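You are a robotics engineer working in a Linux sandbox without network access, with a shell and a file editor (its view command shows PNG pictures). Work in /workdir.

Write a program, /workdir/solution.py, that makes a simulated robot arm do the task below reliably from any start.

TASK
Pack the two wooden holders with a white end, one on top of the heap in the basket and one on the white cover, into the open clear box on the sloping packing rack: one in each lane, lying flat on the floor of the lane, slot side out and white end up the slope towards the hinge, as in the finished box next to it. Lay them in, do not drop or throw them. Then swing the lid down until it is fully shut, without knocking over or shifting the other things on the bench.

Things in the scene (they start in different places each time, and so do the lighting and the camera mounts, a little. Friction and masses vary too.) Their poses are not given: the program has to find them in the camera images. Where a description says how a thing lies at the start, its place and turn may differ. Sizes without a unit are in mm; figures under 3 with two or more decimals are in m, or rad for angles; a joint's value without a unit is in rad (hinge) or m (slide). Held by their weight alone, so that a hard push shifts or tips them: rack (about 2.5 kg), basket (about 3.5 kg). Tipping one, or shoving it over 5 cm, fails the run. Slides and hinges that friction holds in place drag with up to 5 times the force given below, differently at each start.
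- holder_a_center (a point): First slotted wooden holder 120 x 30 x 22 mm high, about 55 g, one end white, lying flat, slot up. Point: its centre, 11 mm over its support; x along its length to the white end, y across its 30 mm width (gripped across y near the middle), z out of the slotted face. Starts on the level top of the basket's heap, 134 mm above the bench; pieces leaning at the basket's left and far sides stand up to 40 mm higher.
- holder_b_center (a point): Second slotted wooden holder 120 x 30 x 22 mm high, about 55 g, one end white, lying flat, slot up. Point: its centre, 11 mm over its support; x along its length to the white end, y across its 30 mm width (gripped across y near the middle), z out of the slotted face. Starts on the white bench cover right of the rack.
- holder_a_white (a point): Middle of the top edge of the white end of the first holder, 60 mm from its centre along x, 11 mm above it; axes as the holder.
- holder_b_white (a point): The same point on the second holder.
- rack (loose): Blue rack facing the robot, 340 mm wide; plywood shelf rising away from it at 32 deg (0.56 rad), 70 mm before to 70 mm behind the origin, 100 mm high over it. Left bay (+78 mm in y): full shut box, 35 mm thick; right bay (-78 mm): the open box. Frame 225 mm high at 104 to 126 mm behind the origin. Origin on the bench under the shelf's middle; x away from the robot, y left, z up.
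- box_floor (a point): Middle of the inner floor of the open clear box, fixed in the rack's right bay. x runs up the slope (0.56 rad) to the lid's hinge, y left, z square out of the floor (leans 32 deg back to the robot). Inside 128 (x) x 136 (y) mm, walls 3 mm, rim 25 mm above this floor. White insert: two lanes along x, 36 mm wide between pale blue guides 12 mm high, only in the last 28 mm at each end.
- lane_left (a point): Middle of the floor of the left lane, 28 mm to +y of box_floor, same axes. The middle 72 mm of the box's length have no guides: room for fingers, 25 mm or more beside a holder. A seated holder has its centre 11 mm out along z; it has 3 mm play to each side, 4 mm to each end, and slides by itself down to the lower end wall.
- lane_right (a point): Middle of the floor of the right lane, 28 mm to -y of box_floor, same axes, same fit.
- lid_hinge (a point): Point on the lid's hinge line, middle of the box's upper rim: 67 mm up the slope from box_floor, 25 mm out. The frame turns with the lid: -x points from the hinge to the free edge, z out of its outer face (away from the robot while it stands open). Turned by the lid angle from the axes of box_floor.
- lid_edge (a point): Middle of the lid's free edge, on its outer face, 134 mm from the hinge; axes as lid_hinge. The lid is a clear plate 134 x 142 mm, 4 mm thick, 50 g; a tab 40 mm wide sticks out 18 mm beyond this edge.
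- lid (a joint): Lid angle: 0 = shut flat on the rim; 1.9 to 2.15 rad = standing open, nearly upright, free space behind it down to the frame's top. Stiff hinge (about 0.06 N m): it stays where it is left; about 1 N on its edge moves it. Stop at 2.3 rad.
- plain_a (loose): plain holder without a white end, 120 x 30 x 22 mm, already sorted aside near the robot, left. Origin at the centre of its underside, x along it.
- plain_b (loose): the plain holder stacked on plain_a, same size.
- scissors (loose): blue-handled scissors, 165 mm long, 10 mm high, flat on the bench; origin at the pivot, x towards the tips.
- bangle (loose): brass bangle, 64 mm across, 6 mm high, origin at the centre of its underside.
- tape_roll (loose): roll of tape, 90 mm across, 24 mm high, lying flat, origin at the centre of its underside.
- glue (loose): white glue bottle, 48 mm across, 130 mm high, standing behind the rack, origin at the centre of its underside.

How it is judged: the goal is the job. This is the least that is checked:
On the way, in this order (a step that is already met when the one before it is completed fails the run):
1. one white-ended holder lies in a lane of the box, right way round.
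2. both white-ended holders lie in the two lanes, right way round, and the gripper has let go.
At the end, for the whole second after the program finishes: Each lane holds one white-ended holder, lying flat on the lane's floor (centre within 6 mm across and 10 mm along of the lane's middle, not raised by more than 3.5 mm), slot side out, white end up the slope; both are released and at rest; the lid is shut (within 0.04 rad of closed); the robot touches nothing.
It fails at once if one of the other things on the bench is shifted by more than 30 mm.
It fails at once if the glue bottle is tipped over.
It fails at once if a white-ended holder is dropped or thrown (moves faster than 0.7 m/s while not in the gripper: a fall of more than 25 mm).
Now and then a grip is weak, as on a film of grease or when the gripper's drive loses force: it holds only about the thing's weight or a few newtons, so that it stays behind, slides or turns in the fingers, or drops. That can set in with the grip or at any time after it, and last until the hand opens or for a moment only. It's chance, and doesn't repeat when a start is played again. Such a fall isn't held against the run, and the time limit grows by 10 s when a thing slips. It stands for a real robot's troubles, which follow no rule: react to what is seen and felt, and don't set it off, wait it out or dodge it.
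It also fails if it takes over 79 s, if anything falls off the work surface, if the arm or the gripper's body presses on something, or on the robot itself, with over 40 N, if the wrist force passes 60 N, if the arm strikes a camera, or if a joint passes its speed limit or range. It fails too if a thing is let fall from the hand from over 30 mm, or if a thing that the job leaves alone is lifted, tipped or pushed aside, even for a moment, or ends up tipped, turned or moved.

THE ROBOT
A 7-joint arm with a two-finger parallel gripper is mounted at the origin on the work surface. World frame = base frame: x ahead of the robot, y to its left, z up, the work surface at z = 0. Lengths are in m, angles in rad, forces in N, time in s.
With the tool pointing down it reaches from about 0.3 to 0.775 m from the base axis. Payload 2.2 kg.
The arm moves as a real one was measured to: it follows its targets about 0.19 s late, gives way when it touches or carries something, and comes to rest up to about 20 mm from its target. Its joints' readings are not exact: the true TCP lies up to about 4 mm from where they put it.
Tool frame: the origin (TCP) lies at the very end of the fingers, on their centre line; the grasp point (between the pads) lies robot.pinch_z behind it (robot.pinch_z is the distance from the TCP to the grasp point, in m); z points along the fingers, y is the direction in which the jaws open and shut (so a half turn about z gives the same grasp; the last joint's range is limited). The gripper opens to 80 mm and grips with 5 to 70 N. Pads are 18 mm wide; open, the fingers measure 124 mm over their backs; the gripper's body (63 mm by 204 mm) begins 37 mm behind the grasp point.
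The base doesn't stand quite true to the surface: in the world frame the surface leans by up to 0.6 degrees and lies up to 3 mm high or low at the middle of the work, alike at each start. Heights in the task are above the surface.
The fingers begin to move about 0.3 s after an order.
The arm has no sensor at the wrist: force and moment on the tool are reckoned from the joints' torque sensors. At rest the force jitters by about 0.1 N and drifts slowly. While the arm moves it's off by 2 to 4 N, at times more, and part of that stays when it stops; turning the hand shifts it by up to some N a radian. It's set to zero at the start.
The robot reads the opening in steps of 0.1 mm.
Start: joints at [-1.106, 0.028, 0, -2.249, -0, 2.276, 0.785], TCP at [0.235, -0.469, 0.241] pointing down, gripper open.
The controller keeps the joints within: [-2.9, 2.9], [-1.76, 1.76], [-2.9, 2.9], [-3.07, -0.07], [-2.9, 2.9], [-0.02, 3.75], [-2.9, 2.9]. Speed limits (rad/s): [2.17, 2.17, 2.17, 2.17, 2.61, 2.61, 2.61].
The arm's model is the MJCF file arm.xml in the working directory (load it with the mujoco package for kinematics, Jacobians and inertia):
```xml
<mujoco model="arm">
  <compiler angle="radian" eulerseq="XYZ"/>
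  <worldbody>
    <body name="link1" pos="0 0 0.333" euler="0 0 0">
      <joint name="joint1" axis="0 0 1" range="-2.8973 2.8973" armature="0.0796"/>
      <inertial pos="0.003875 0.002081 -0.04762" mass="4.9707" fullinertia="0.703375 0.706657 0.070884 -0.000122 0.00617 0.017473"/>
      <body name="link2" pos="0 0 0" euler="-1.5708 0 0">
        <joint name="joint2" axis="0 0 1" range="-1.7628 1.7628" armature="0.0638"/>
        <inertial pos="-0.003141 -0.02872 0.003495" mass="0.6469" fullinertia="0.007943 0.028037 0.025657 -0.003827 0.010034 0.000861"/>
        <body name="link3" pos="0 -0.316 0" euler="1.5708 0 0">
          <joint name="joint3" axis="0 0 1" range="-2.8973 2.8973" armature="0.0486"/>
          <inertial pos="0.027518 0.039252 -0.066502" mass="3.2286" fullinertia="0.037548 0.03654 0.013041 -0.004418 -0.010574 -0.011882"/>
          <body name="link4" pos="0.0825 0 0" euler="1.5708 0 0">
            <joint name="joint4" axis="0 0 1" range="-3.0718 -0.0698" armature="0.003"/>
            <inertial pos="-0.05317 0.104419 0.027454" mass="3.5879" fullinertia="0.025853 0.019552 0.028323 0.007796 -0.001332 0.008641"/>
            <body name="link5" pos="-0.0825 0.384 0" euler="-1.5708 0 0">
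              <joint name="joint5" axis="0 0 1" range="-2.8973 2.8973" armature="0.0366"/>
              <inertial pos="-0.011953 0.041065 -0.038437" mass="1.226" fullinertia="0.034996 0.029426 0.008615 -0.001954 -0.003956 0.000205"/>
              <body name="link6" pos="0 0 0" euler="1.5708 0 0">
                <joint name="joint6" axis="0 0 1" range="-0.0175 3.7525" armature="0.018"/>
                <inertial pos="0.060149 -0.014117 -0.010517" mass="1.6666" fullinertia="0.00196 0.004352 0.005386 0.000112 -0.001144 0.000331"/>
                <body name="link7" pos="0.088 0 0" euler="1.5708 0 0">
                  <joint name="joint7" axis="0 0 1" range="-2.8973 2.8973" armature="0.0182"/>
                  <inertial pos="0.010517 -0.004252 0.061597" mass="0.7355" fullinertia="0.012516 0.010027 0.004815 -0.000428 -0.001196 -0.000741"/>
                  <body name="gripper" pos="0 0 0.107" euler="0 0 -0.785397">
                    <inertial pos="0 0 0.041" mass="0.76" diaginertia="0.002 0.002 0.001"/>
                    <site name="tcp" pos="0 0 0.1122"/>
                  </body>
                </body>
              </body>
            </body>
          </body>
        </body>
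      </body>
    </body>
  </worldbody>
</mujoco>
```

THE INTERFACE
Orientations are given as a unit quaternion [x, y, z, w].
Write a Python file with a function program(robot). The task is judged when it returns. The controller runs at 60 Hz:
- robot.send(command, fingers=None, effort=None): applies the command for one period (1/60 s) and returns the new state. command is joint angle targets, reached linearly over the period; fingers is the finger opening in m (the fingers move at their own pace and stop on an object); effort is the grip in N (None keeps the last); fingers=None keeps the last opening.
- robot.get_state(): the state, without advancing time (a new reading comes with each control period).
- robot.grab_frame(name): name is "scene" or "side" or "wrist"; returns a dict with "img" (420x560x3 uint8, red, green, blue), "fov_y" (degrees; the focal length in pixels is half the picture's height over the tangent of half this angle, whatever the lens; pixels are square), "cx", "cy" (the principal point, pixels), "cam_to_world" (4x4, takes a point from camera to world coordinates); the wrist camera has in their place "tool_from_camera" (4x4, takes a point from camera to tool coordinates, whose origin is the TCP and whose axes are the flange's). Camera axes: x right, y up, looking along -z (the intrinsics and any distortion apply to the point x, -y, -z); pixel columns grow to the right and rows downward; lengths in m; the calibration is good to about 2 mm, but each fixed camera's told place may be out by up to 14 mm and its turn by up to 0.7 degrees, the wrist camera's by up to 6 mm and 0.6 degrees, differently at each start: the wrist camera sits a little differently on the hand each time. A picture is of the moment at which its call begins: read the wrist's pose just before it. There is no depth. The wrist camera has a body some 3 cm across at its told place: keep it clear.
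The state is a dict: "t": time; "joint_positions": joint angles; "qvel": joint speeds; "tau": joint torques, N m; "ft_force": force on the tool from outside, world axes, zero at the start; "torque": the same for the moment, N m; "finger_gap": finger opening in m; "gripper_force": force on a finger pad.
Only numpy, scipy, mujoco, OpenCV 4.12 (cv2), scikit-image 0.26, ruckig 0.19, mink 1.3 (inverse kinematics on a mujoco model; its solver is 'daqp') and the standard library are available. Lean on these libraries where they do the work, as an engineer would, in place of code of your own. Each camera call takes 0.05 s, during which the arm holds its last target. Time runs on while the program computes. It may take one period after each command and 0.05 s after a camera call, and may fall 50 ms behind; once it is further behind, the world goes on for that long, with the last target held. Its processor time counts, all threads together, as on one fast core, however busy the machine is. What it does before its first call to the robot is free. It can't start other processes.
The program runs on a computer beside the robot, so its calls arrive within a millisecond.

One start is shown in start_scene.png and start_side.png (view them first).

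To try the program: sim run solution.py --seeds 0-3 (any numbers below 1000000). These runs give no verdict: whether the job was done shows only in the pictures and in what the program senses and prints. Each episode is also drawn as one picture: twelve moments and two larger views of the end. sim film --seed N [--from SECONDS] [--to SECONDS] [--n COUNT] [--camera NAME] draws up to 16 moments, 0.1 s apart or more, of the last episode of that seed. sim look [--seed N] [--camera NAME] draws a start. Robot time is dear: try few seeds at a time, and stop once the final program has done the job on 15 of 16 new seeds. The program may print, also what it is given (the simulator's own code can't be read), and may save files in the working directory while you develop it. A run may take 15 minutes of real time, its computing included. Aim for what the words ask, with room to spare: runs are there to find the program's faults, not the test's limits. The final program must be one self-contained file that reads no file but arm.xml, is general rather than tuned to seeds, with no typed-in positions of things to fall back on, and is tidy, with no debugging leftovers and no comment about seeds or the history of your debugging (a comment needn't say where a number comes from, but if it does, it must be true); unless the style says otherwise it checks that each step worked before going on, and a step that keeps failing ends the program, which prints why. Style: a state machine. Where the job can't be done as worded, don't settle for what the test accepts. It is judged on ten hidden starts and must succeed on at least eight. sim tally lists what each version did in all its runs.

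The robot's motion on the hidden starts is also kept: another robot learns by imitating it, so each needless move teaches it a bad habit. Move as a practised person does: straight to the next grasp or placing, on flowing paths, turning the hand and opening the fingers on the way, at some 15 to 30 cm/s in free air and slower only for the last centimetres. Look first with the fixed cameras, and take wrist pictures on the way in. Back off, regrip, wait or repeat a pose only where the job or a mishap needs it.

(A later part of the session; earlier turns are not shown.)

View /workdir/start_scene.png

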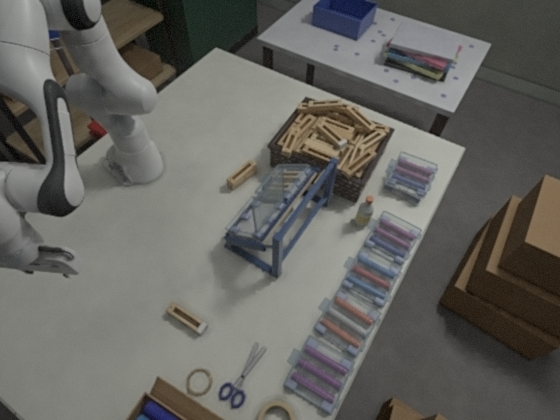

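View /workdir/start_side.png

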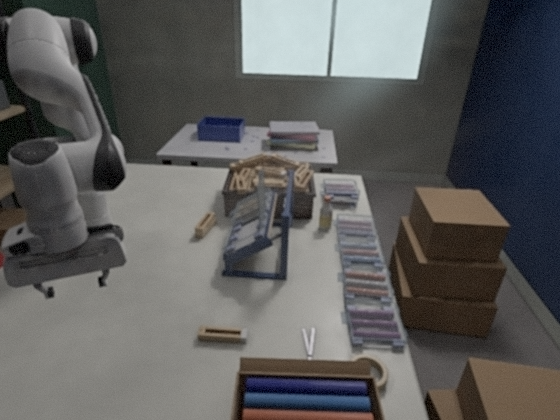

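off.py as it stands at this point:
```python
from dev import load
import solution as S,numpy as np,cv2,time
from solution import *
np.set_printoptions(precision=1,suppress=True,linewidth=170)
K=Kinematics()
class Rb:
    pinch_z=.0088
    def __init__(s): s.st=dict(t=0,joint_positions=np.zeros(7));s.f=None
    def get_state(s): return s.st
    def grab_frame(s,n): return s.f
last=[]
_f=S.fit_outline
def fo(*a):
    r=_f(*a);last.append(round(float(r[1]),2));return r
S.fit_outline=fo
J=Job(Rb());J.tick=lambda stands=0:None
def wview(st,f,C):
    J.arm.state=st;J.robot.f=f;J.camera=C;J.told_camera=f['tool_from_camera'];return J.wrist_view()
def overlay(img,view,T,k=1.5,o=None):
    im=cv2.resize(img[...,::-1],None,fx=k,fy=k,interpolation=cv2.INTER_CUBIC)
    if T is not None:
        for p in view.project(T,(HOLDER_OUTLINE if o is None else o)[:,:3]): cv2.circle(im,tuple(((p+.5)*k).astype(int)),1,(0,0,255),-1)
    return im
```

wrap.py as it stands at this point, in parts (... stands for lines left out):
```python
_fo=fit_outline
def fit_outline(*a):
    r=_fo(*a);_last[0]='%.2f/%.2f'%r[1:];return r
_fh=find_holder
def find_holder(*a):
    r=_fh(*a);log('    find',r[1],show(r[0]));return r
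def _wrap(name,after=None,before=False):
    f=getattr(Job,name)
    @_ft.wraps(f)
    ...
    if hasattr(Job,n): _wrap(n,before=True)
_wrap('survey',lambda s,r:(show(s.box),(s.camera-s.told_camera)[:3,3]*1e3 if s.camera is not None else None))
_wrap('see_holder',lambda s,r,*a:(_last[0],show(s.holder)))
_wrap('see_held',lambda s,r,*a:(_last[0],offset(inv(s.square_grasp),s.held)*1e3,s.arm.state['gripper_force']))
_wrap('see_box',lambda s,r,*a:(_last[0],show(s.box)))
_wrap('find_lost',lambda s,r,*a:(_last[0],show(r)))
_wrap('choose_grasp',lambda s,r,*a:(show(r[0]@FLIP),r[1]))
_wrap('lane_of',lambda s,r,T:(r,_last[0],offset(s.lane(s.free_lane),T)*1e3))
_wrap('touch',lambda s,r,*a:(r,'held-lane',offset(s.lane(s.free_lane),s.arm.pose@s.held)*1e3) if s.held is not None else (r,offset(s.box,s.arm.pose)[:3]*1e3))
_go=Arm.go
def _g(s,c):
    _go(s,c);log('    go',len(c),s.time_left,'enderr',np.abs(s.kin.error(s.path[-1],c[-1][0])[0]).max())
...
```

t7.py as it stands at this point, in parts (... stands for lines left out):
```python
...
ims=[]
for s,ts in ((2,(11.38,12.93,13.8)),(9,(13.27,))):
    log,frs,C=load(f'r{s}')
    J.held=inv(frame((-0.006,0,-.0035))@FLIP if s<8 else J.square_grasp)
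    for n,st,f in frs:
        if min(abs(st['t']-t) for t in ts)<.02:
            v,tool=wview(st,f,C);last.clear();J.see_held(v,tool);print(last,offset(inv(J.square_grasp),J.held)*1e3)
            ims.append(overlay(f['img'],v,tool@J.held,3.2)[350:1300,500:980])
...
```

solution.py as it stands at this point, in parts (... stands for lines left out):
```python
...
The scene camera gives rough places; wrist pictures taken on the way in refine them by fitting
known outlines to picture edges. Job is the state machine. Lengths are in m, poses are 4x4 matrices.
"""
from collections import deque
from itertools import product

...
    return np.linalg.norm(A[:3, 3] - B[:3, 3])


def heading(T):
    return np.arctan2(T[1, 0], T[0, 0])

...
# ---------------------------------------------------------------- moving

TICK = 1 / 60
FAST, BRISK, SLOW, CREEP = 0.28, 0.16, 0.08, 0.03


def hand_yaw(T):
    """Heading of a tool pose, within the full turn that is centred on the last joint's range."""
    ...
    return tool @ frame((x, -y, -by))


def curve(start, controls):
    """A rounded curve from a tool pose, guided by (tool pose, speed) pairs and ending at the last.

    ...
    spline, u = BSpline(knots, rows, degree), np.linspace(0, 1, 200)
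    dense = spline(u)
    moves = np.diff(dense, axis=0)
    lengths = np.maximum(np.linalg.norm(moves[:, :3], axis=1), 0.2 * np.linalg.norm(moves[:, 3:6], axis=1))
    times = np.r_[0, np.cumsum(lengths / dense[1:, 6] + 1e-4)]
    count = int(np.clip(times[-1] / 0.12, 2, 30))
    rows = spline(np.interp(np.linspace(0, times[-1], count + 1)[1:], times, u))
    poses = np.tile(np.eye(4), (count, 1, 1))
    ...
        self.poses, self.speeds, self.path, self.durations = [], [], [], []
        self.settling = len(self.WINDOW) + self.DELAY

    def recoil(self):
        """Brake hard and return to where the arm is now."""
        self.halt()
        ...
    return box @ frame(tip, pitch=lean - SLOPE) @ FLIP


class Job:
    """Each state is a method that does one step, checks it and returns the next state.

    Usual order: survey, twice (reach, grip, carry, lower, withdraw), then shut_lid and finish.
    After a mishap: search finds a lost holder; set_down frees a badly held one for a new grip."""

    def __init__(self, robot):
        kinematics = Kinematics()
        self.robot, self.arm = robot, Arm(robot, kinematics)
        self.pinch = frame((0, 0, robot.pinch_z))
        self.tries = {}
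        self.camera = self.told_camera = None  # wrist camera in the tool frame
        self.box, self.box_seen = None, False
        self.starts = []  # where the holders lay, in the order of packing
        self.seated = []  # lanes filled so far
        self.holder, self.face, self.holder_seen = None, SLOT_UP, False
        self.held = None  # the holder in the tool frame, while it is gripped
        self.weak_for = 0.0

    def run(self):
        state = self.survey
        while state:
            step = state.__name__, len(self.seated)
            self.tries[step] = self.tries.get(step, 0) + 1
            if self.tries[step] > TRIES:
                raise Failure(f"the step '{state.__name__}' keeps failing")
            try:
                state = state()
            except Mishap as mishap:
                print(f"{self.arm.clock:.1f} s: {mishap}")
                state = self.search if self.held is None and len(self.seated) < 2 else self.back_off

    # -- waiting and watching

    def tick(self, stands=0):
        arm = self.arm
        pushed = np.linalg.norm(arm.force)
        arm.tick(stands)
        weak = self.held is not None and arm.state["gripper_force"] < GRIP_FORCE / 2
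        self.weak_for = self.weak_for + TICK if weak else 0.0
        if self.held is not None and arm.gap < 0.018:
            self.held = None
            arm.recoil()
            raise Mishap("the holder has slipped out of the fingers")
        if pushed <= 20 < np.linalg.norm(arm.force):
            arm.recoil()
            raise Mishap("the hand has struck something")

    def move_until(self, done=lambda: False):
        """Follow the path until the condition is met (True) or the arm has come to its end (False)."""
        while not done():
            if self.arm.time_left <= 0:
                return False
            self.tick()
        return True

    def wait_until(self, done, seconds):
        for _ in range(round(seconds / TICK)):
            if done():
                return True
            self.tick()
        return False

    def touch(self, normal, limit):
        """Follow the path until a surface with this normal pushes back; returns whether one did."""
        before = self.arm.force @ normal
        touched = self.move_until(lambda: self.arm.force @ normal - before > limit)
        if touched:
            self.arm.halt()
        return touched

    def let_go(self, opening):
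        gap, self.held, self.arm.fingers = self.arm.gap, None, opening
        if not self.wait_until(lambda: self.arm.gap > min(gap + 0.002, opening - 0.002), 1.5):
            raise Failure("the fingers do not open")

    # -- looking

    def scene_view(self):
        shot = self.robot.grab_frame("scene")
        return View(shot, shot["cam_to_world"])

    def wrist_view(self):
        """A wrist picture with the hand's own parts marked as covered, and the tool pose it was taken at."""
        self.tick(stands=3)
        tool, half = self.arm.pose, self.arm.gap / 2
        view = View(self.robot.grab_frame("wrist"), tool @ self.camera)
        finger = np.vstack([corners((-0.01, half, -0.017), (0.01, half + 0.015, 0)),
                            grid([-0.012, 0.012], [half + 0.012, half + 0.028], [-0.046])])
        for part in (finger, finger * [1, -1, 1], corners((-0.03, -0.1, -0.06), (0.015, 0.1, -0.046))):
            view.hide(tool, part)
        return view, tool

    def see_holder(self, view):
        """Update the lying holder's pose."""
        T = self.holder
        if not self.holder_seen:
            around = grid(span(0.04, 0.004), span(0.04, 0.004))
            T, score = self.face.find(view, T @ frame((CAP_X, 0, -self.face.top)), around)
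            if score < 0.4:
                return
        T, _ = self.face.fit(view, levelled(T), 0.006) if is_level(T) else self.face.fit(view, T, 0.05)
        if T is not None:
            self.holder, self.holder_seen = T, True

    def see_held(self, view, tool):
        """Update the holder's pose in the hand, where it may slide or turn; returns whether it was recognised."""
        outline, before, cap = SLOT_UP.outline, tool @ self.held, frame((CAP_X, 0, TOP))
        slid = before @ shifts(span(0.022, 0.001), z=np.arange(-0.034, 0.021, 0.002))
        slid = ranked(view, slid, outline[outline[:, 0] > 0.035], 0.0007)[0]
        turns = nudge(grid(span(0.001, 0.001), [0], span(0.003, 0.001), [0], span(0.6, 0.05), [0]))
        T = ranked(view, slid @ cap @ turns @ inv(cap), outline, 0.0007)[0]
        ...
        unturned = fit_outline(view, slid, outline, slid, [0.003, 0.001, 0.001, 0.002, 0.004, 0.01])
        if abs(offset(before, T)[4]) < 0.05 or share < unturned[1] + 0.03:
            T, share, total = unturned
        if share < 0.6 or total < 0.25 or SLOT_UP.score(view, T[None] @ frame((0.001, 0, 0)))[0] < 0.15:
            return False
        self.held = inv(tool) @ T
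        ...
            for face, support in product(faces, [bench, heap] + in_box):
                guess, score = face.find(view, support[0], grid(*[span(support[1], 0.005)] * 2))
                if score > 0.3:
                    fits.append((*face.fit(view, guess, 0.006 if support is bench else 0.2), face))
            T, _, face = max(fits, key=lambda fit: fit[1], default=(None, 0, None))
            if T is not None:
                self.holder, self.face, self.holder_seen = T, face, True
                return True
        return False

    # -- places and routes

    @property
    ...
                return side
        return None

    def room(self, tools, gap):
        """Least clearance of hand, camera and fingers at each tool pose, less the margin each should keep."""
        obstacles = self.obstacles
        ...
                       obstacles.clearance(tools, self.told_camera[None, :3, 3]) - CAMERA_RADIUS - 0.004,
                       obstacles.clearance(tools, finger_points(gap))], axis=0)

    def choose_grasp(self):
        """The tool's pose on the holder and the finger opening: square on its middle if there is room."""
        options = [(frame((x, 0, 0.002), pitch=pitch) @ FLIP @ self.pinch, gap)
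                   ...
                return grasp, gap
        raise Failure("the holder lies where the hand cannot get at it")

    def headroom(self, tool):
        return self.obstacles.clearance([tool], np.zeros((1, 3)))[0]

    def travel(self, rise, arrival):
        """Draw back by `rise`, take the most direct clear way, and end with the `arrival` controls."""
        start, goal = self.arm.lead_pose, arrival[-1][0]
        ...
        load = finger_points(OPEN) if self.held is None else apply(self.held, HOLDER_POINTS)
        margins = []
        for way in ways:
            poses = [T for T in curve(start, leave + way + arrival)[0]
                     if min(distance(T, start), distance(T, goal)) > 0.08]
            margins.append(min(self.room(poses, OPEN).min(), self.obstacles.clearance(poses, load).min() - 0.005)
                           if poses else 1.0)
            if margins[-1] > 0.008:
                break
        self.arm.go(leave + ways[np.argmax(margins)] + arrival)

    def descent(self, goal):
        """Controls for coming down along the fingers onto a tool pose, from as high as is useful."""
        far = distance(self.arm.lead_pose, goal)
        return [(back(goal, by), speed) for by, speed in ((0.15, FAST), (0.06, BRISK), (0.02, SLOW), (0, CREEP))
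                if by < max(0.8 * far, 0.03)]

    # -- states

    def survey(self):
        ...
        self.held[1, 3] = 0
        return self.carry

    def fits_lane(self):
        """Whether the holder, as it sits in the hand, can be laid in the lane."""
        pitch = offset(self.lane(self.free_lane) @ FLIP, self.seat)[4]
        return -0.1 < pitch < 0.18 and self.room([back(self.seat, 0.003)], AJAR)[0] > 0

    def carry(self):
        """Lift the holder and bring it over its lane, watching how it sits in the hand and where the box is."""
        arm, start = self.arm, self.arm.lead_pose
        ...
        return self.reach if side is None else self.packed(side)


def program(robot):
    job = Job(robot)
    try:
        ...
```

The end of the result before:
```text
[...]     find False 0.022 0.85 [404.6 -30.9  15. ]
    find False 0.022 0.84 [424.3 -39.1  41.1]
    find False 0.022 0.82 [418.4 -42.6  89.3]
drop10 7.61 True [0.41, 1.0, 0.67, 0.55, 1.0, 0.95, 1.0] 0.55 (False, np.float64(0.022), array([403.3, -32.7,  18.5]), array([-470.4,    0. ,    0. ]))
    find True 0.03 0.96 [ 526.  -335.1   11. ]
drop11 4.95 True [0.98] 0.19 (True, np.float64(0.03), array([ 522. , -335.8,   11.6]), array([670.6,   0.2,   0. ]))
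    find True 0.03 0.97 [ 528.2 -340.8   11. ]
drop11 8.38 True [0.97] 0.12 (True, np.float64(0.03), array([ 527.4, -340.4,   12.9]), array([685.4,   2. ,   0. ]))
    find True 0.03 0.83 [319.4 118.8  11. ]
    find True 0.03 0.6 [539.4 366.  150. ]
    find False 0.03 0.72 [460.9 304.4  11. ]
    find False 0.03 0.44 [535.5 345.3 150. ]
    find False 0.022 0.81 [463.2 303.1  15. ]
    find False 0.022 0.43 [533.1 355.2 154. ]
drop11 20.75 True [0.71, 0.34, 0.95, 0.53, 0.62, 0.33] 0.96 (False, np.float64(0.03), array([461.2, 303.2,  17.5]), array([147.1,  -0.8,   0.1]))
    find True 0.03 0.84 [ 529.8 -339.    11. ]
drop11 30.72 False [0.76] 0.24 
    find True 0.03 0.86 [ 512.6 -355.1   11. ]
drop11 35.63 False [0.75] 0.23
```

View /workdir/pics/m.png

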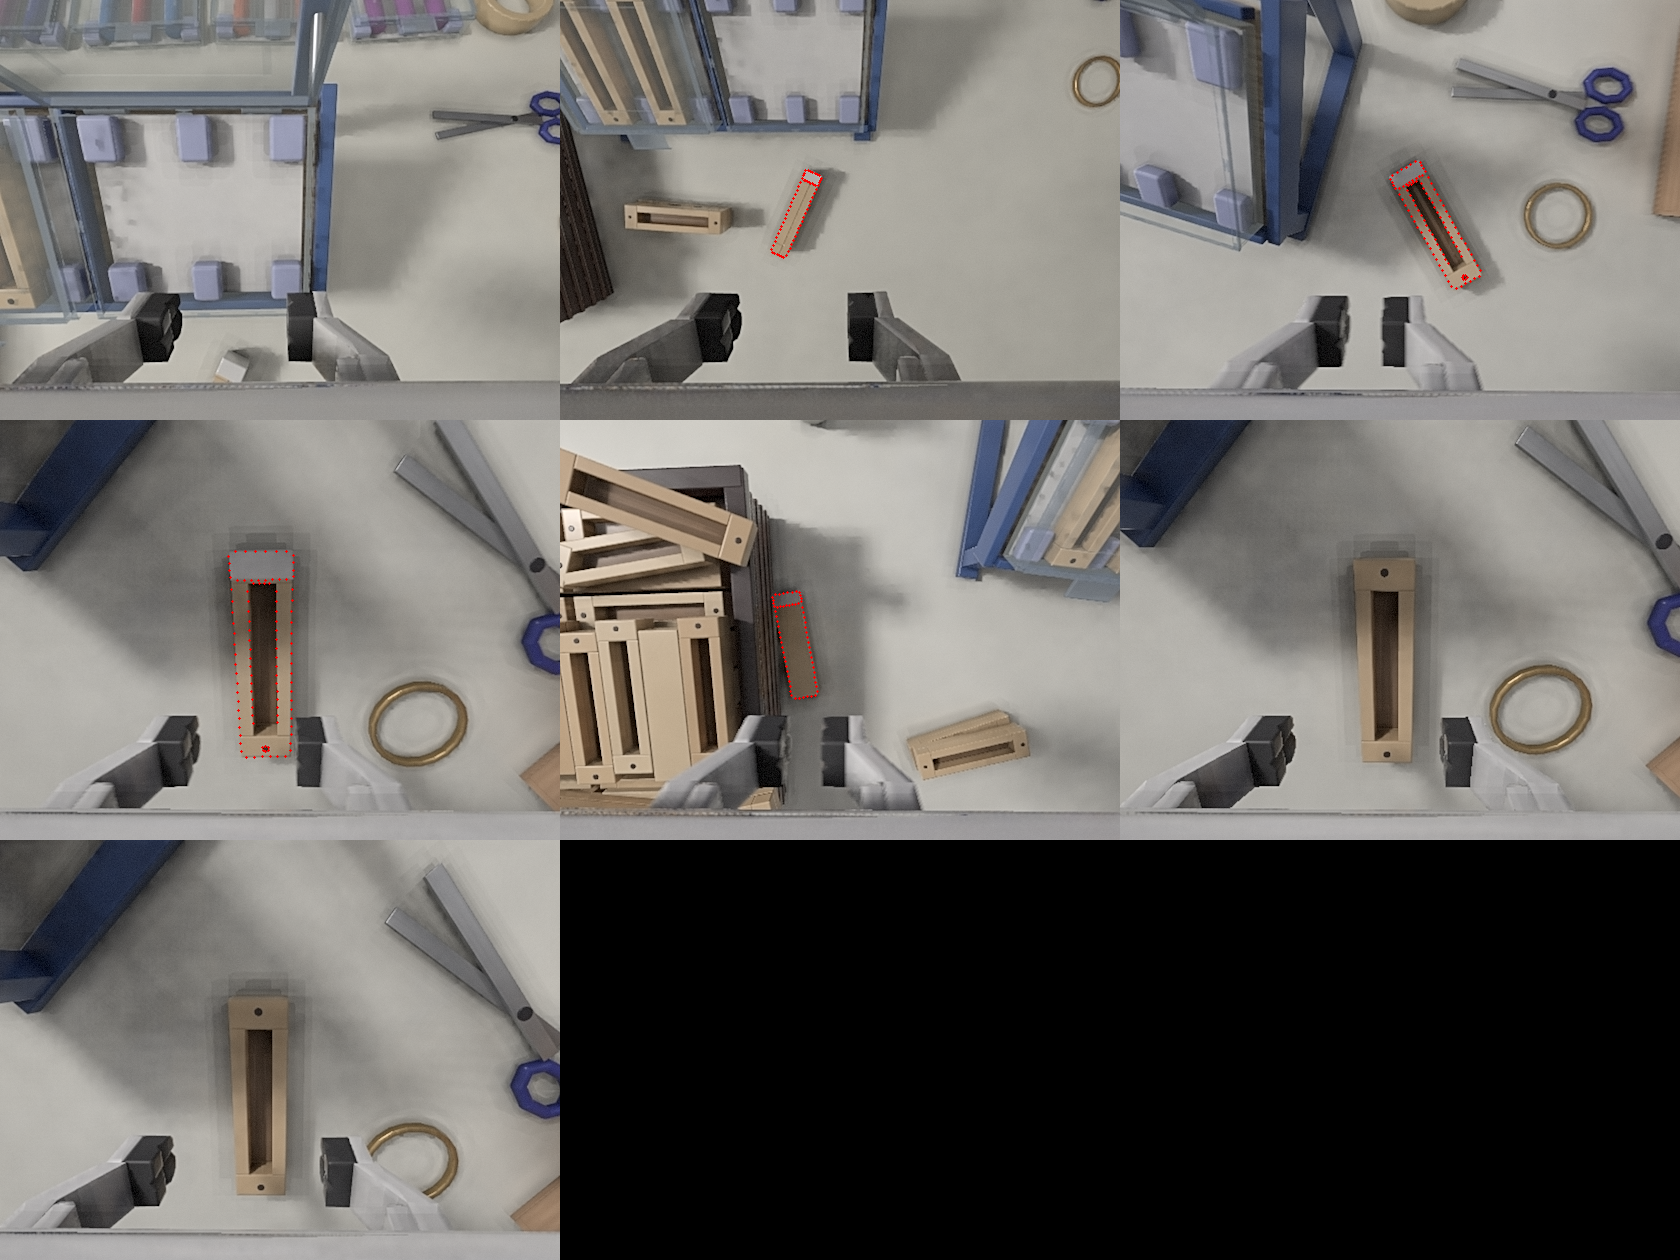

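```bash
cd /workdir; python - <<'E'
s=open('solution.py').read()
def rep(a,b):
    global s
    assert s.count(a)>=1,a
    s=s.replace(a,b)
def between(a,b,new):
    global s
    i=s.index(a);j=s.index(b,i);s=s[:i]+new+s[j:]
rep(" or SLOT_UP.score(view, T[None] @ frame((0.001, 0, 0)))[0] < 0.15","")
rep('''                    fits.append((*face.fit(view, guess, 0.006 if support is bench else 0.2), face))
''','''                    T, quality = face.fit(view, guess, 0.006 if support is bench else 0.2)
                    fits.append((T, quality * (1.1 if support is bench else 1), face))
''')
rep('''    lengths = np.maximum(np.linalg.norm(moves[:, :3], axis=1), 0.2 * np.linalg.norm(moves[:, 3:6], axis=1))
    times = np.r_[0, np.cumsum(lengths / dense[1:, 6] + 1e-4)]
''','''    lengths, turns = np.linalg.norm(moves[:, :3], axis=1), np.linalg.norm(moves[:, 3:6], axis=1)
    times = np.r_[0, np.cumsum(np.maximum(lengths / dense[1:, 6], turns / TURN_SPEED) + 1e-4)]
''')
rep("FAST, BRISK, SLOW, CREEP = 0.28, 0.16, 0.08, 0.03\n","FAST, BRISK, SLOW, CREEP = 0.28, 0.16, 0.08, 0.03\nTURN_SPEED = 1.4\n")
rep('''def curve(start''','''def raised(T, by):
    return frame((0, 0, by)) @ T


def curve(start''')
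i=s.index('class Job:');j=s.index('    # -- looking')
s=s[:i]+'''class Job:
    """Each state is a method that does one step, checks it and returns the next state.

    Usual order: survey, twice (reach, grip, carry, lower, withdraw), then shut_lid and finish.
    After a mishap: search finds a lost holder, set_down frees a badly held one for a new grip,
    and move_aside, stand_up and lay_flat turn over one that has fallen with its slot hidden."""

    def __init__(self, robot):
        kinematics = Kinematics()
        self.robot, self.arm = robot, Arm(robot, kinematics)
        self.pinch = frame((0, 0, robot.pinch_z))
        self.tries = Counter()
        self.camera = self.told_camera = None  # wrist camera in the tool frame
        self.first_view = None
        self.box, self.box_seen = None, False
        self.starts = []  # where the holders lay, in the order of packing
        self.seated = []  # lanes filled so far
        self.holder, self.face, self.holder_seen = None, SLOT_UP, False
        self.held = None  # the holder in the tool frame, while it is gripped
        self.weak_for = 0.0
        self.slot_roll = 0.0  # roll from a fallen holder's upper face to its slotted face

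    def run(self):
        state = self.survey
        while state:
            step = state.__name__, len(self.seated)
            self.tries[step] += 1
            if self.tries[step] > TRIES:
                raise Failure(f"the step '{state.__name__}' keeps failing")
            try:
                state = state()
            except Mishap as mishap:
                self.report(mishap)
                state = self.search if self.held is None and len(self.seated) < 2 else self.back_off

    def report(self, text):
        print(f"{self.arm.clock:.1f} s: {text}")

    # -- waiting and feeling

    def tick(self, stands=0):
        arm = self.arm
        pushed = np.linalg.norm(arm.force)
        arm.tick(stands)
        weak = self.held is not None and arm.state["gripper_force"] < GRIP_FORCE / 2
        self.weak_for = self.weak_for + TICK if weak else 0.0
        if self.held is not None and arm.gap < self.face.width - 0.004:
            self.held = None
            arm.stop()
            raise Mishap("the holder has slipped out of the fingers")
        if pushed <= 20 < np.linalg.norm(arm.force):
            arm.recoil()
            raise Mishap("the hand has struck something")

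    def move_until(self, done=lambda: False):
        """Follow the path until the condition is met (True) or the arm has come to its end (False)."""
        while not done():
            if self.arm.time_left <= 0:
                return False
            self.tick()
        return True

    def wait_until(self, done, seconds):
        for _ in range(round(seconds / TICK)):
            if done():
                return True
            self.tick()
        return False

    def touch(self, normal, limit):
        """Follow the path until a surface with this normal pushes back; returns whether one did."""
        before = self.arm.force @ normal
        touched = self.move_until(lambda: self.arm.force @ normal - before > limit)
        if touched:
            self.arm.halt()
        return touched

    def take_hold(self):
        """Shut the fingers as the hand arrives, and check that they hold the holder firmly."""
        arm = self.arm
        self.move_until(lambda: arm.time_left < 0.55)
        arm.fingers, arm.effort = 0.0, GRIP_FORCE
        firm = self.wait_until(lambda: arm.state["gripper_force"] > GRIP_FORCE / 2 and arm.gap < HOLDER[1] + 0.001, 1.2)
        if self.face is not SLOT_UP:
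            self.face = min((BACK_UP, SIDE_UP), key=lambda face: abs(face.width - arm.gap))
        if not firm or abs(arm.gap - self.face.width) > 0.002:
            self.let_go(AJAR)
            raise Mishap("the grip is not firm")
        self.held = inv(arm.pose) @ self.holder
        self.held[1, 3] = 0  # the fingers centre it

    def let_go(self, opening):
        gap, self.held, self.arm.fingers = self.arm.gap, None, opening
        if not self.wait_until(lambda: self.arm.gap > min(gap + 0.002, opening - 0.002), 1.5):
            raise Failure("the fingers do not open")

    def put(self, place, lift):
        """Lift the gripped holder, lower it at a pose until it touches down, and let go."""
        arm, start = self.arm, self.arm.lead_pose
        goal = raised(place, -0.005) @ inv(self.held)
        far = max(lift, apart(start, goal))
        heights = [(h, speed) for h, speed in ((0.12, FAST), (0.05, BRISK), (0.015, 0.05), (0, 0.02)) if h < far]
        self.travel([(raised(start, h), BRISK) for h in (lift / 3, lift) if lift],
                    [(raised(goal, h), speed) for h, speed in heights])
        self.move_until(lambda: arm.time_left < 1.5 and distance(arm.pose, goal) < 0.025)
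        self.touch(np.array([0, 0, 1.0]), 6)
        self.holder = arm.pose @ self.held
        self.let_go(OPEN)

'''+s[j:]
rep("from collections import deque","from collections import Counter, deque")
rep('''def heading(T):''','''def apart(A, B):
    """Distance between two poses, or a length that stands for the turn between them if that is more."""
    return max(distance(A, B), 0.2 * np.linalg.norm(offset(A, B)[3:]))


def heading(T):''')
rep('''    def recoil(self):''','''    def stop(self):
        """Come to rest: smoothly in free air, abruptly when going slowly because something is near."""
        if self.speeds and self.speeds[0] > SLOW:
            self.halt()
        else:
            self.recoil()

    def recoil(self):''')
between('    def choose_grasp','    def headroom','''    def grasp(self, along=-0.003, pitch=0.0):
        """A tool pose in the holder's frame, with the fingertips just clear of what it lies on."""
        return frame((along, 0, 0.013 + 0.003 * abs(pitch) - self.face.top), pitch=pitch) @ FLIP @ self.pinch

    def choose_grasp(self):
        """A grasp and finger opening for which there is room: square on the holder's middle if possible."""
        for pitch, along, gap in product((0, 0.25, -0.25, 0.5, -0.5), (-0.003, -0.018, 0.015, -0.035, 0.035), (OPEN, AJAR)):
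            tool = self.holder @ self.grasp(along, pitch)
            if self.room([back(tool, by) for by in (0.003, 0.03, 0.06)], gap).min() > 0 and self.arm.kin.reaches(tool):
                return self.grasp(along, pitch), gap
        raise Failure("the holder lies where the hand cannot get at it")

    def free_spot(self):
        """The emptiest place on the bench to the right of the rack, facing across the line from the robot."""
        points = grid(np.arange(0.05, 0.75, 0.01), np.arange(-0.75, 0.05, 0.01), [0]).reshape(70, 80, 3)
        bare = np.zeros(points.shape[:2], np.uint8)
        for view in (self.first_view, self.scene_view()):
            values, seen = view.sample(view.project(np.eye(4), points))
            rough = cv2.morphologyEx(values[..., BRIGHT], cv2.MORPH_GRADIENT, np.ones((3, 3))) / (values[..., BRIGHT] + 1e-3)
            bare |= seen & (rough < 0.2) & (np.abs(values[..., WOOD] - np.median(values[..., WOOD])) < 0.12)
        radius, bearing = np.hypot(points[..., 0], points[..., 1]), np.arctan2(points[..., 1], points[..., 0])
        handy = (np.abs(radius - 0.48) < 0.04) & (np.abs(bearing + 0.85) < 0.35)
        free = 0.01 * cv2.distanceTransform(bare, cv2.DIST_L2, 5) * handy
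        at = np.unravel_index(np.argmax(free), free.shape)
        if free[at] < 0.08:
            raise Failure("there is no room on the bench to turn the holder over")
        return frame(points[at] + [0, 0, self.starts[0][2, 3] - TOP], bearing[at] + np.pi / 2)

''')
between('    def travel','        sides =','''    def travel(self, departure, arrival):
        """Join the departure and arrival controls by the most direct way that is clear, and set off."""
        start, goal = self.arm.lead_pose, arrival[-1][0]
        ends = [departure[-1][0] if departure else start, arrival[0][0]]
''')
rep("curve(start, leave + way + arrival)","curve(start, departure + way + arrival)")
rep("self.arm.go(leave + ways","self.arm.go(departure + ways")
between('    def descent','    # -- states','''    def retreat(self, by):
        """Controls for drawing the hand back along its fingers."""
        start = self.arm.lead_pose
        steps = [(d, speed) for d, speed in ((0.015, 0.1), (0.045, BRISK)) if d < by and not self.arm.path]
        return [(back(start, d), speed) for d, speed in steps + [(by, FAST)] if by > 0]

    def approach(self, goal):
        """Controls for advancing along the fingers to a tool pose, from as far back as is useful."""
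        far = apart(self.arm.lead_pose, goal)
        return [(back(goal, by), speed) for by, speed in ((0.15, FAST), (0.06, BRISK), (0.02, SLOW), (0, CREEP))
                if by < max(0.8 * far, 0.03)]

''')
between('    # -- states','def program','''    # -- states of the job

    def survey(self):
        """Find the rack and both holders with the scene camera, and calibrate the wrist camera."""
        view, shot = self.scene_view(), self.robot.grab_frame("wrist")
        self.told_camera, self.camera = np.array(shot["tool_from_camera"]), calibrate_wrist(shot, self.arm.gap)
        rack = find_rack(view)
        if rack is None or self.camera is None:
            self.report("the rack or the finger pads are not recognised")
            return self.survey
        along, right, left = np.arange(-0.33, 0.18, 0.006), np.arange(-0.58, -0.16, 0.006), np.arange(0.2, 0.62, 0.004)
        on_bench, bench_score = SLOT_UP.find(view, rack, grid(along, right))
        on_heap, heap_score = SLOT_UP.find(view, raised(rack, HEAP), grid(along, left), bedded=True)
        if min(bench_score, heap_score) < 0.2:
            self.report("a white-ended holder is not recognised")
            return self.survey
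        self.first_view, self.box = view, rack @ BOX_IN_RACK
        self.starts, self.holder = [on_bench, on_heap], on_bench
        return self.reach

    def reach(self):
        """Bring the open fingers round the holder, looking on the way."""
        arm, start = self.arm, self.arm.lead_pose
        grasp, opening = self.choose_grasp() if self.holder_seen else (self.grasp(), OPEN)
        goal = self.holder @ grasp
        self.travel(self.retreat(0.09 - self.headroom(start) if apart(start, goal) > 0.15 else 0), self.approach(goal))
        arm.fingers = opening
        for away in [d for d in (0.18, 0.135) if d < distance(arm.pose, goal)] + [0.075]:
            self.move_until(lambda: apart(arm.pose, goal) < away)
            self.see_holder(self.wrist_view()[0])
            if not self.holder_seen and away < 0.15:
                arm.recoil()
                raise Mishap("the holder is not where it was expected")
            arm.steer(goal, self.holder @ grasp)
            goal = self.holder @ grasp
        if self.face is SLOT_UP and is_level(self.holder) and distance(self.holder, self.starts[len(self.seated)]) < 0.04:
            self.starts[len(self.seated)] = self.holder
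        return self.grip

    def grip(self):
        self.take_hold()
        return self.carry if self.face is SLOT_UP else self.move_aside

    def carry(self):
        """Lift the holder and bring it over its lane, watching how it sits in the hand and where the box is."""
        arm, start, goal = self.arm, self.arm.lead_pose, self.seat
        if not self.fits_lane():
            return self.set_down
        arrival = [(back(goal, 0.075), BRISK), (back(goal, 0.04), SLOW), (back(goal, 0.012), 0.05), (goal, 0.02)]
        if apart(start, goal) > 0.13:
            sideways = np.clip((inv(self.box) @ start)[1, 3], -0.06, 0.03)
            self.travel(self.retreat(0.17 if start[2, 3] < 0.1 else 0.12),
                        [(back(goal, 0.14, -0.015, sideways), FAST)] + arrival)
        else:
            self.travel(self.retreat(0.06), arrival)

        def failing_at_start():
            return self.weak_for > 0.25 and np.linalg.norm((arm.pose - start)[:2, 3]) < 0.02

        looks = [lambda: distance(arm.pose, start) > 0.03]
        looks += [lambda d=d: apart(arm.pose, goal) < d for d in (0.17, 0.14, 0.105, 0.075, 0.045)
                  if d < max(apart(start, goal), 0.06)]
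        for due in looks:
            self.move_until(lambda: due() or failing_at_start())
            view, tool = self.wrist_view()
            if failing_at_start() or not self.see_held(view, tool) or not self.fits_lane():
                self.report("the holder is slipping in the fingers")
                return self.set_down
            if apart(tool, goal) < 0.18:
                view.hide(tool @ self.held, corners(-HOLDER / 2 - 0.001, HOLDER / 2 + 0.001))
                self.see_box(view)
                if not self.box_seen and apart(tool, goal) < 0.105:
                    self.report("the lanes of the box are not recognised")
                    return self.carry
                arm.steer(goal, self.seat)
                goal = self.seat
        return self.lower

    def lower(self):
        """Lay the holder on the lane's floor and let go, unless it stops short on a guide or the rim."""
        arm = self.arm
        self.move_until(lambda: distance(arm.pose, self.seat) < 0.033)
        self.touch(self.box[:3, 2], 6)
        if offset(self.lane(self.free_lane), arm.pose @ self.held)[2] > 0.005:
            self.report("the holder has stopped short of the lane's floor")
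            arm.recoil()
            return self.carry
        self.let_go(AJAR)
        return self.withdraw

    def withdraw(self):
        """Leave the box, checking on the way that the holder lies properly."""
        arm, start, side = self.arm, self.arm.lead_pose, self.free_lane
        arm.go(self.retreat(0.16))
        self.move_until(lambda: distance(arm.pose, start) > 0.04)
        T, _ = SLOT_UP.fit(self.wrist_view()[0], self.lane(side), 0.03)
        if T is None or self.lane_of(T) != side:
            arm.halt()
            raise Mishap("the holder does not lie properly in its lane")
        return self.packed(side)

    def packed(self, side):
        """Note that a lane is filled, and choose the state that follows."""
        self.seated.append(side)
        self.holder, self.holder_seen = self.starts[1], False
        return self.reach if len(self.seated) < 2 else self.shut_lid

    def shut_lid(self):
        """Reach over the lid with shut fingers, draw it down along its arc, and press until it rests on the rim."""
        arm, box, start = self.arm, self.box, self.arm.lead_pose
        behind, shut, pressed = lid_tool(box, 2.3), lid_tool(box, 0), lid_tool(box, 0, 0.007)
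        over = [(back(start, max(0.01, 0.12 - (inv(box) @ start)[2, 3])), FAST),
                (self.rack @ frame((-0.07, BOX_IN_RACK[1, 3], 0.36), pitch=0.25) @ FLIP, FAST),
                (back(behind, 0.085, 0.01), FAST), (back(behind, 0, 0.012), BRISK)]
        sweep = [(lid_tool(box, angle), speed) for angle, speed in
                 zip((2.1, 1.8, 1.5, 1.2, 0.9, 0.6, 0.3, 0.1), (0.13, 0.13, BRISK, BRISK, BRISK, BRISK, 0.12, 0.05))]
        arm.go(over + sweep + [(pressed, 0.02)])
        arm.fingers, arm.effort = 0.0, 10.0
        self.move_until(lambda: arm.time_left < 2 and distance(arm.pose, shut) < 0.02)
        for limit in (7, 9):
            if not self.touch(box[:3, 2], limit):
                raise Mishap("the fingers have missed the lid")
            if (inv(box) @ (arm.pose - shut))[2, 3] < 0.003:
                return self.finish
            arm.go([(pressed, 0.02)])
        raise Failure("something keeps the lid from shutting")

    def finish(self):
        self.arm.go([(back(self.arm.lead_pose, 0.07), BRISK)])
        self.move_until()

    # -- states after a mishap

    def back_off(self):
        """Get clear of what the hand has met, and take up the work again."""
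        self.arm.go([(back(self.arm.lead_pose, 0.04), SLOW)])
        self.move_until()
        return self.shut_lid if self.held is None else self.set_down

    def set_down(self):
        """Lay a badly held holder on the nearest place that a holder has come from."""
        start = self.arm.lead_pose
        place = min(self.starts[:len(self.seated) + 1], key=lambda T: distance(T, start))
        above = np.linalg.norm((start - place)[:2, 3]) < 0.06
        if not above and self.headroom(start) < 0.05:
            self.arm.go(self.retreat(0.08))
            self.move_until(lambda: not self.arm.path)
        self.put(place, 0 if above else max(0, 0.16 - self.arm.lead_pose[2, 3]))
        return self.search

    def search(self):
        """Find the holder again: from close by, then from above the bench, then with the scene camera."""
        arm, start = self.arm, self.arm.lead_pose
        arm.fingers = max(arm.fingers or 0, AJAR)
        arm.go([(back(start, max(0, 0.075 - self.headroom(start))), BRISK)])
        self.move_until()
        if not self.find_lost(self.wrist_view()[0]):
            side = (inv(self.rack) @ start)[1, 3]
            self.travel(self.retreat(0.04), [(self.rack @ frame((-0.16, side, 0.28), pitch=0.15) @ FLIP, FAST)])
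            self.move_until()
            if not self.find_lost(self.wrist_view()[0]) and not self.find_far(self.scene_view()):
                raise Failure("the fallen holder cannot be found")
        side = self.lane_of(self.holder) if self.face is SLOT_UP else None
        return self.reach if side is None else self.packed(side)

    def move_aside(self):
        """Lay a holder whose slot is hidden on a free spot, and see from the right which way the slot faces."""
        self.put(raised(self.free_spot(), self.face.top), 0.15)
        self.slot_roll = np.pi
        if self.face is SIDE_UP:
            start = self.arm.lead_pose
            self.arm.go([(back(start, 0.06), BRISK), (back(start, 0.07, -0.02, -0.09), BRISK)])
            self.move_until()
            view, _ = self.wrist_view()
            flank = grid(span(0.03, 0.01), [-TOP], span(0.011, 0.001)).reshape(7, 23, 3)
            profile = view.sample(view.project(self.holder, flank))[0][..., BRIGHT].mean(0)
            self.slot_roll = np.pi / 2 if profile.min() < 0.75 * profile.max() else -np.pi / 2
        return self.stand_up

    def stand_up(self):
        """Grip the holder aslant near its wooden end and stand it on its white end."""
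        goal = self.holder @ self.grasp(-0.032, 0.7)
        self.arm.go(self.retreat(0.04) + [(back(goal, 0.06), BRISK), (back(goal, 0.02), SLOW), (goal, CREEP)])
        self.take_hold()
        yaw = heading(self.holder) - (np.pi / 2 if self.face is SIDE_UP else 0)
        self.put(frame(self.holder[:3, 3] + [0, 0, HOLDER[0] / 2 - self.face.top], yaw, -np.pi / 2), 0.12)
        self.holder, self.face = self.holder @ nudge([0, 0, 0, self.slot_roll, 0, 0]), SLOT_UP
        return self.lay_flat

    def lay_flat(self):
        """Grip the standing holder aslant from its slotted side and lay it down slot up."""
        goal = self.holder @ self.grasp(-0.032, 0.7)
        x, y, z = self.holder[:3, 3]
        over = frame((x, y, z + 0.17), (hand_yaw(self.arm.lead_pose) + hand_yaw(goal)) / 2, -0.4) @ FLIP
        self.arm.go(self.retreat(0.09) + [(over, FAST), (back(goal, 0.09), BRISK), (back(goal, 0.03), SLOW), (goal, CREEP)])
        self.take_hold()
        self.put(frame((x, y, z - HOLDER[0] / 2 + TOP), np.arctan2(y, x) + np.pi / 2), 0.05)
        self.holder_seen = True
        return self.reach


''')
rep('''    def room(self''','''    def fits_lane(self):
        """Whether the holder, as it sits in the hand, can be laid in the free lane."""
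        pitch = offset(self.lane(self.free_lane) @ FLIP, self.seat)[4]
        return -0.1 < pitch < 0.18 and self.room([back(self.seat, 0.003)], AJAR)[0] > 0

    def room(self''')
rep('''    # -- places and routes''','''    def find_far(self, view):
        """Look over the whole bench with the scene camera for a holder that was not there at first."""
        for face in (SLOT_UP, BACK_UP, SIDE_UP):
            T, score = face.find(view, self.rack, grid(span(0.35, 0.006), span(0.6, 0.006)))
            if score > 0.5 and face.score(self.first_view, T[None])[0] < score / 2:
                self.holder, self.face, self.holder_seen = T, face, False
                return True
        return False

    # -- places and routes''')
rep("TRIES = 5","TRIES = 6")
open('solution.py','w').write(s)
w=open('wrap.py').read()
w=w.replace('''_fh=find_holder
def find_holder(*a):
    r=_fh(*a);log('    find',r[1],show(r[0]));return r
''','''_fh=Face.find
def _find(s,*a,**k):
    r=_fh(s,*a,**k)
    if r[1]>.2: log('    find',r[1],show(r[0]),s.slotted,s.width)
    return r
Face.find=_find
''').replace("turn_over","move_aside").replace("inv(s.square_grasp)","inv(s.grasp())").replace("(_last[0],show(r)))","(r,_last[0],show(s.holder),s.face.slotted,s.face.width))")
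w=w.replace("_go=Arm.go","_wrap('free_spot',lambda s,r:(show(r),))\n_go=Arm.go")
open('wrap.py','w').write(w)
E
sed -i 's/J.square_grasp/J.grasp()/g' t6.py t7.py
cat > t9.py <<'E'
"""kinematic dry run of the turn-over, with an ideal arm"""
from off import *
class Ideal(Arm):
    def tick(s,stands=0):
        s.advance();s.clock+=TICK;g=s.state['finger_gap'];g=g if s.fingers is None else max(s.fingers,W[0] if s.fingers==0 else 0)
        s.state=dict(t=s.clock,joint_positions=s.references[-1],finger_gap=g,gripper_force=30*(s.fingers==0));Q.append((s.references[-1],j.held))
for az,r in((-1.2,.44),(-1.2,.52),(-.5,.44),(-.5,.52),(-.85,.48)):
  for face,roll in((BACK_UP,np.pi),(SIDE_UP,np.pi/2),(SIDE_UP,-np.pi/2)):
    rb=Rb();j=Job(rb);j.told_camera=frame((.064,.015,-.093));j.box=frame((.56,-.02,0))@BOX_IN_RACK;j.starts=[frame((.45,-.35,.011)),frame((.46,.37,.15))];j.face=face;W=[face.width];Q=[]
    j.holder=frame((.40,-.03,face.top),-.47);G=j.holder@j.grasp();q=K.joint_path(K.upright(G),[G],np.array([.03]),[1.])[0]
    rb.st=dict(t=0,joint_positions=q,finger_gap=face.width);j.arm=Ideal(rb,K);j.arm.fingers=0;j.held=inv(j.grasp())
    j.put(frame((r*np.cos(az),r*np.sin(az),face.top),az+np.pi/2),.15);t1=j.arm.clock;j.slot_roll=roll;n0=len(Q)
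    j.stand_up();t2=j.arm.clock;S_=j.holder;W[0]=.03;j.lay_flat();q=np.array([x[0] for x in Q]);X=[K.tool(x)[0] for x in q]
    hz=min(apply(T@h,HOLDER_POINTS)[:,2].min() for T,(_,h) in list(zip(X,Q))[n0:] if h is not None)
    print(az,r,round(roll,1),'t',np.r_[t1,t2,j.arm.clock],'stand',round(S_[2,0],3),'flat',round(j.holder[2,2],3),round(j.holder[2,3],3),'room',round(j.obstacles.clearance(X[::4],HAND).min(),3),round(j.obstacles.clearance(X[::4],j.told_camera[None,:3,3]).min()-.017,3),round(hz,3),'qmax',q.max(0)[4:],'qmin',q.min(0)[3:],'v',np.abs(np.diff(q,axis=0)).max().round(3)*60)
E
OMP_NUM_THREADS=1 python t9.py
```

```text
-1.2 0.44 3.1 t [ 4.4  9.2 17.3] stand -1.0 flat 1.0 -0.004 room 0.009 0.013 -0.015 qmax [0.9 3.  1.4] qmin [-2.9 -1.1  1.8 -1.8] v 1.5
-1.2 0.44 1.6 t [ 4.4  9.9 17. ] stand -1.0 flat 1.0 -0.004 room 0.009 0.013 -0.015 qmax [0.9 3.  1.4] qmin [-2.9 -0.2  1.5 -1.8] v 1.5
-1.2 0.44 -1.6 t [ 4.4  9.9 15.7] stand -1.0 flat 1.0 -0.004 room 0.009 0.013 -0.015 qmax [0.8 3.  1.2] qmin [-2.9 -1.   1.5 -1.8] v 1.5
-1.2 0.52 3.1 t [ 4.6  9.3 17.4] stand -1.0 flat 1.0 -0.004 room 0.009 0.013 -0.015 qmax [0.7 3.  1.6] qmin [-2.8 -1.   1.7 -1.6] v 1.5
-1.2 0.52 1.6 t [ 4.6  9.9 17. ] stand -1.0 flat 1.0 -0.004 room 0.009 0.013 -0.015 qmax [0.7 3.  1.6] qmin [-2.8 -0.4  1.3 -1.6] v 1.5
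-1.2 0.52 -1.6 t [ 4.6  9.9 15.6] stand -1.0 flat 1.0 -0.004 room 0.009 0.013 -0.015 qmax [0.6 3.  1.2] qmin [-2.8 -0.9  1.3 -1.6] v 1.5
-0.5 0.44 3.1 t [ 3.5  8.3 16.3] stand -1.0 flat 1.0 -0.004 room -0.002 0.005 -0.015 qmax [0.8 3.  1.5] qmin [-2.7 -1.1  1.8 -1.7] v 1.5
-0.5 0.44 1.6 t [ 3.5  8.9 16. ] stand -1.0 flat 1.0 -0.004 room 0.001 0.013 -0.015 qmax [0.9 3.  1.4] qmin [-2.7 -0.3  1.5 -1.7] v 1.5
-0.5 0.44 -1.6 t [ 3.5  8.9 14.8] stand -1.0 flat 1.0 -0.004 room 0.001 0.006 -0.015 qmax [0.7 3.  1.2] qmin [-2.7 -1.   1.5 -1.7] v 1.5
-0.5 0.52 3.1 t [ 3.5  8.6 16.6] stand -1.0 flat 1.0 -0.004 room -0.002 -0.014 -0.015 qmax [0.8 3.  1.6] qmin [-2.7 -1.   1.7 -1.5] v 1.5
-0.5 0.52 1.6 t [ 3.5  8.7 15.8] stand -1.0 flat 1.0 -0.004 room -0.003 0.004 -0.015 qmax [0.7 3.  1.6] qmin [-2.7 -0.4  1.3 -1.5] v 1.5
-0.5 0.52 -1.6 t [ 3.5  8.7 14.4] stand -1.0 flat 1.0 -0.004 room -0.003 -0.017 -0.015 qmax [0.4 3.  1.2] qmin [-2.7 -1.   1.3 -1.5] v 1.5
-0.85 0.48 3.1 t [ 3.9  8.6 16.7] stand -1.0 flat 1.0 -0.004 room 0.009 0.013 -0.015 qmax [0.8 3.  1.5] qmin [-2.7 -1.1  1.7 -1.6] v 1.5
-0.85 0.48 1.6 t [ 3.9  9.3 16.4] stand -1.0 flat 1.0 -0.004 room 0.009 0.013 -0.015 qmax [0.8 3.  1.5] qmin [-2.7 -0.4  1.4 -1.6] v 1.5
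-0.85 0.48 -1.6 t [ 3.9  9.3 15. ] stand -1.0 flat 1.0 -0.004 room 0.009 0.013 -0.015 qmax [0.6 3.  1.2] qmin [-2.7 -1.   1.4 -1.6] v 1.5
```

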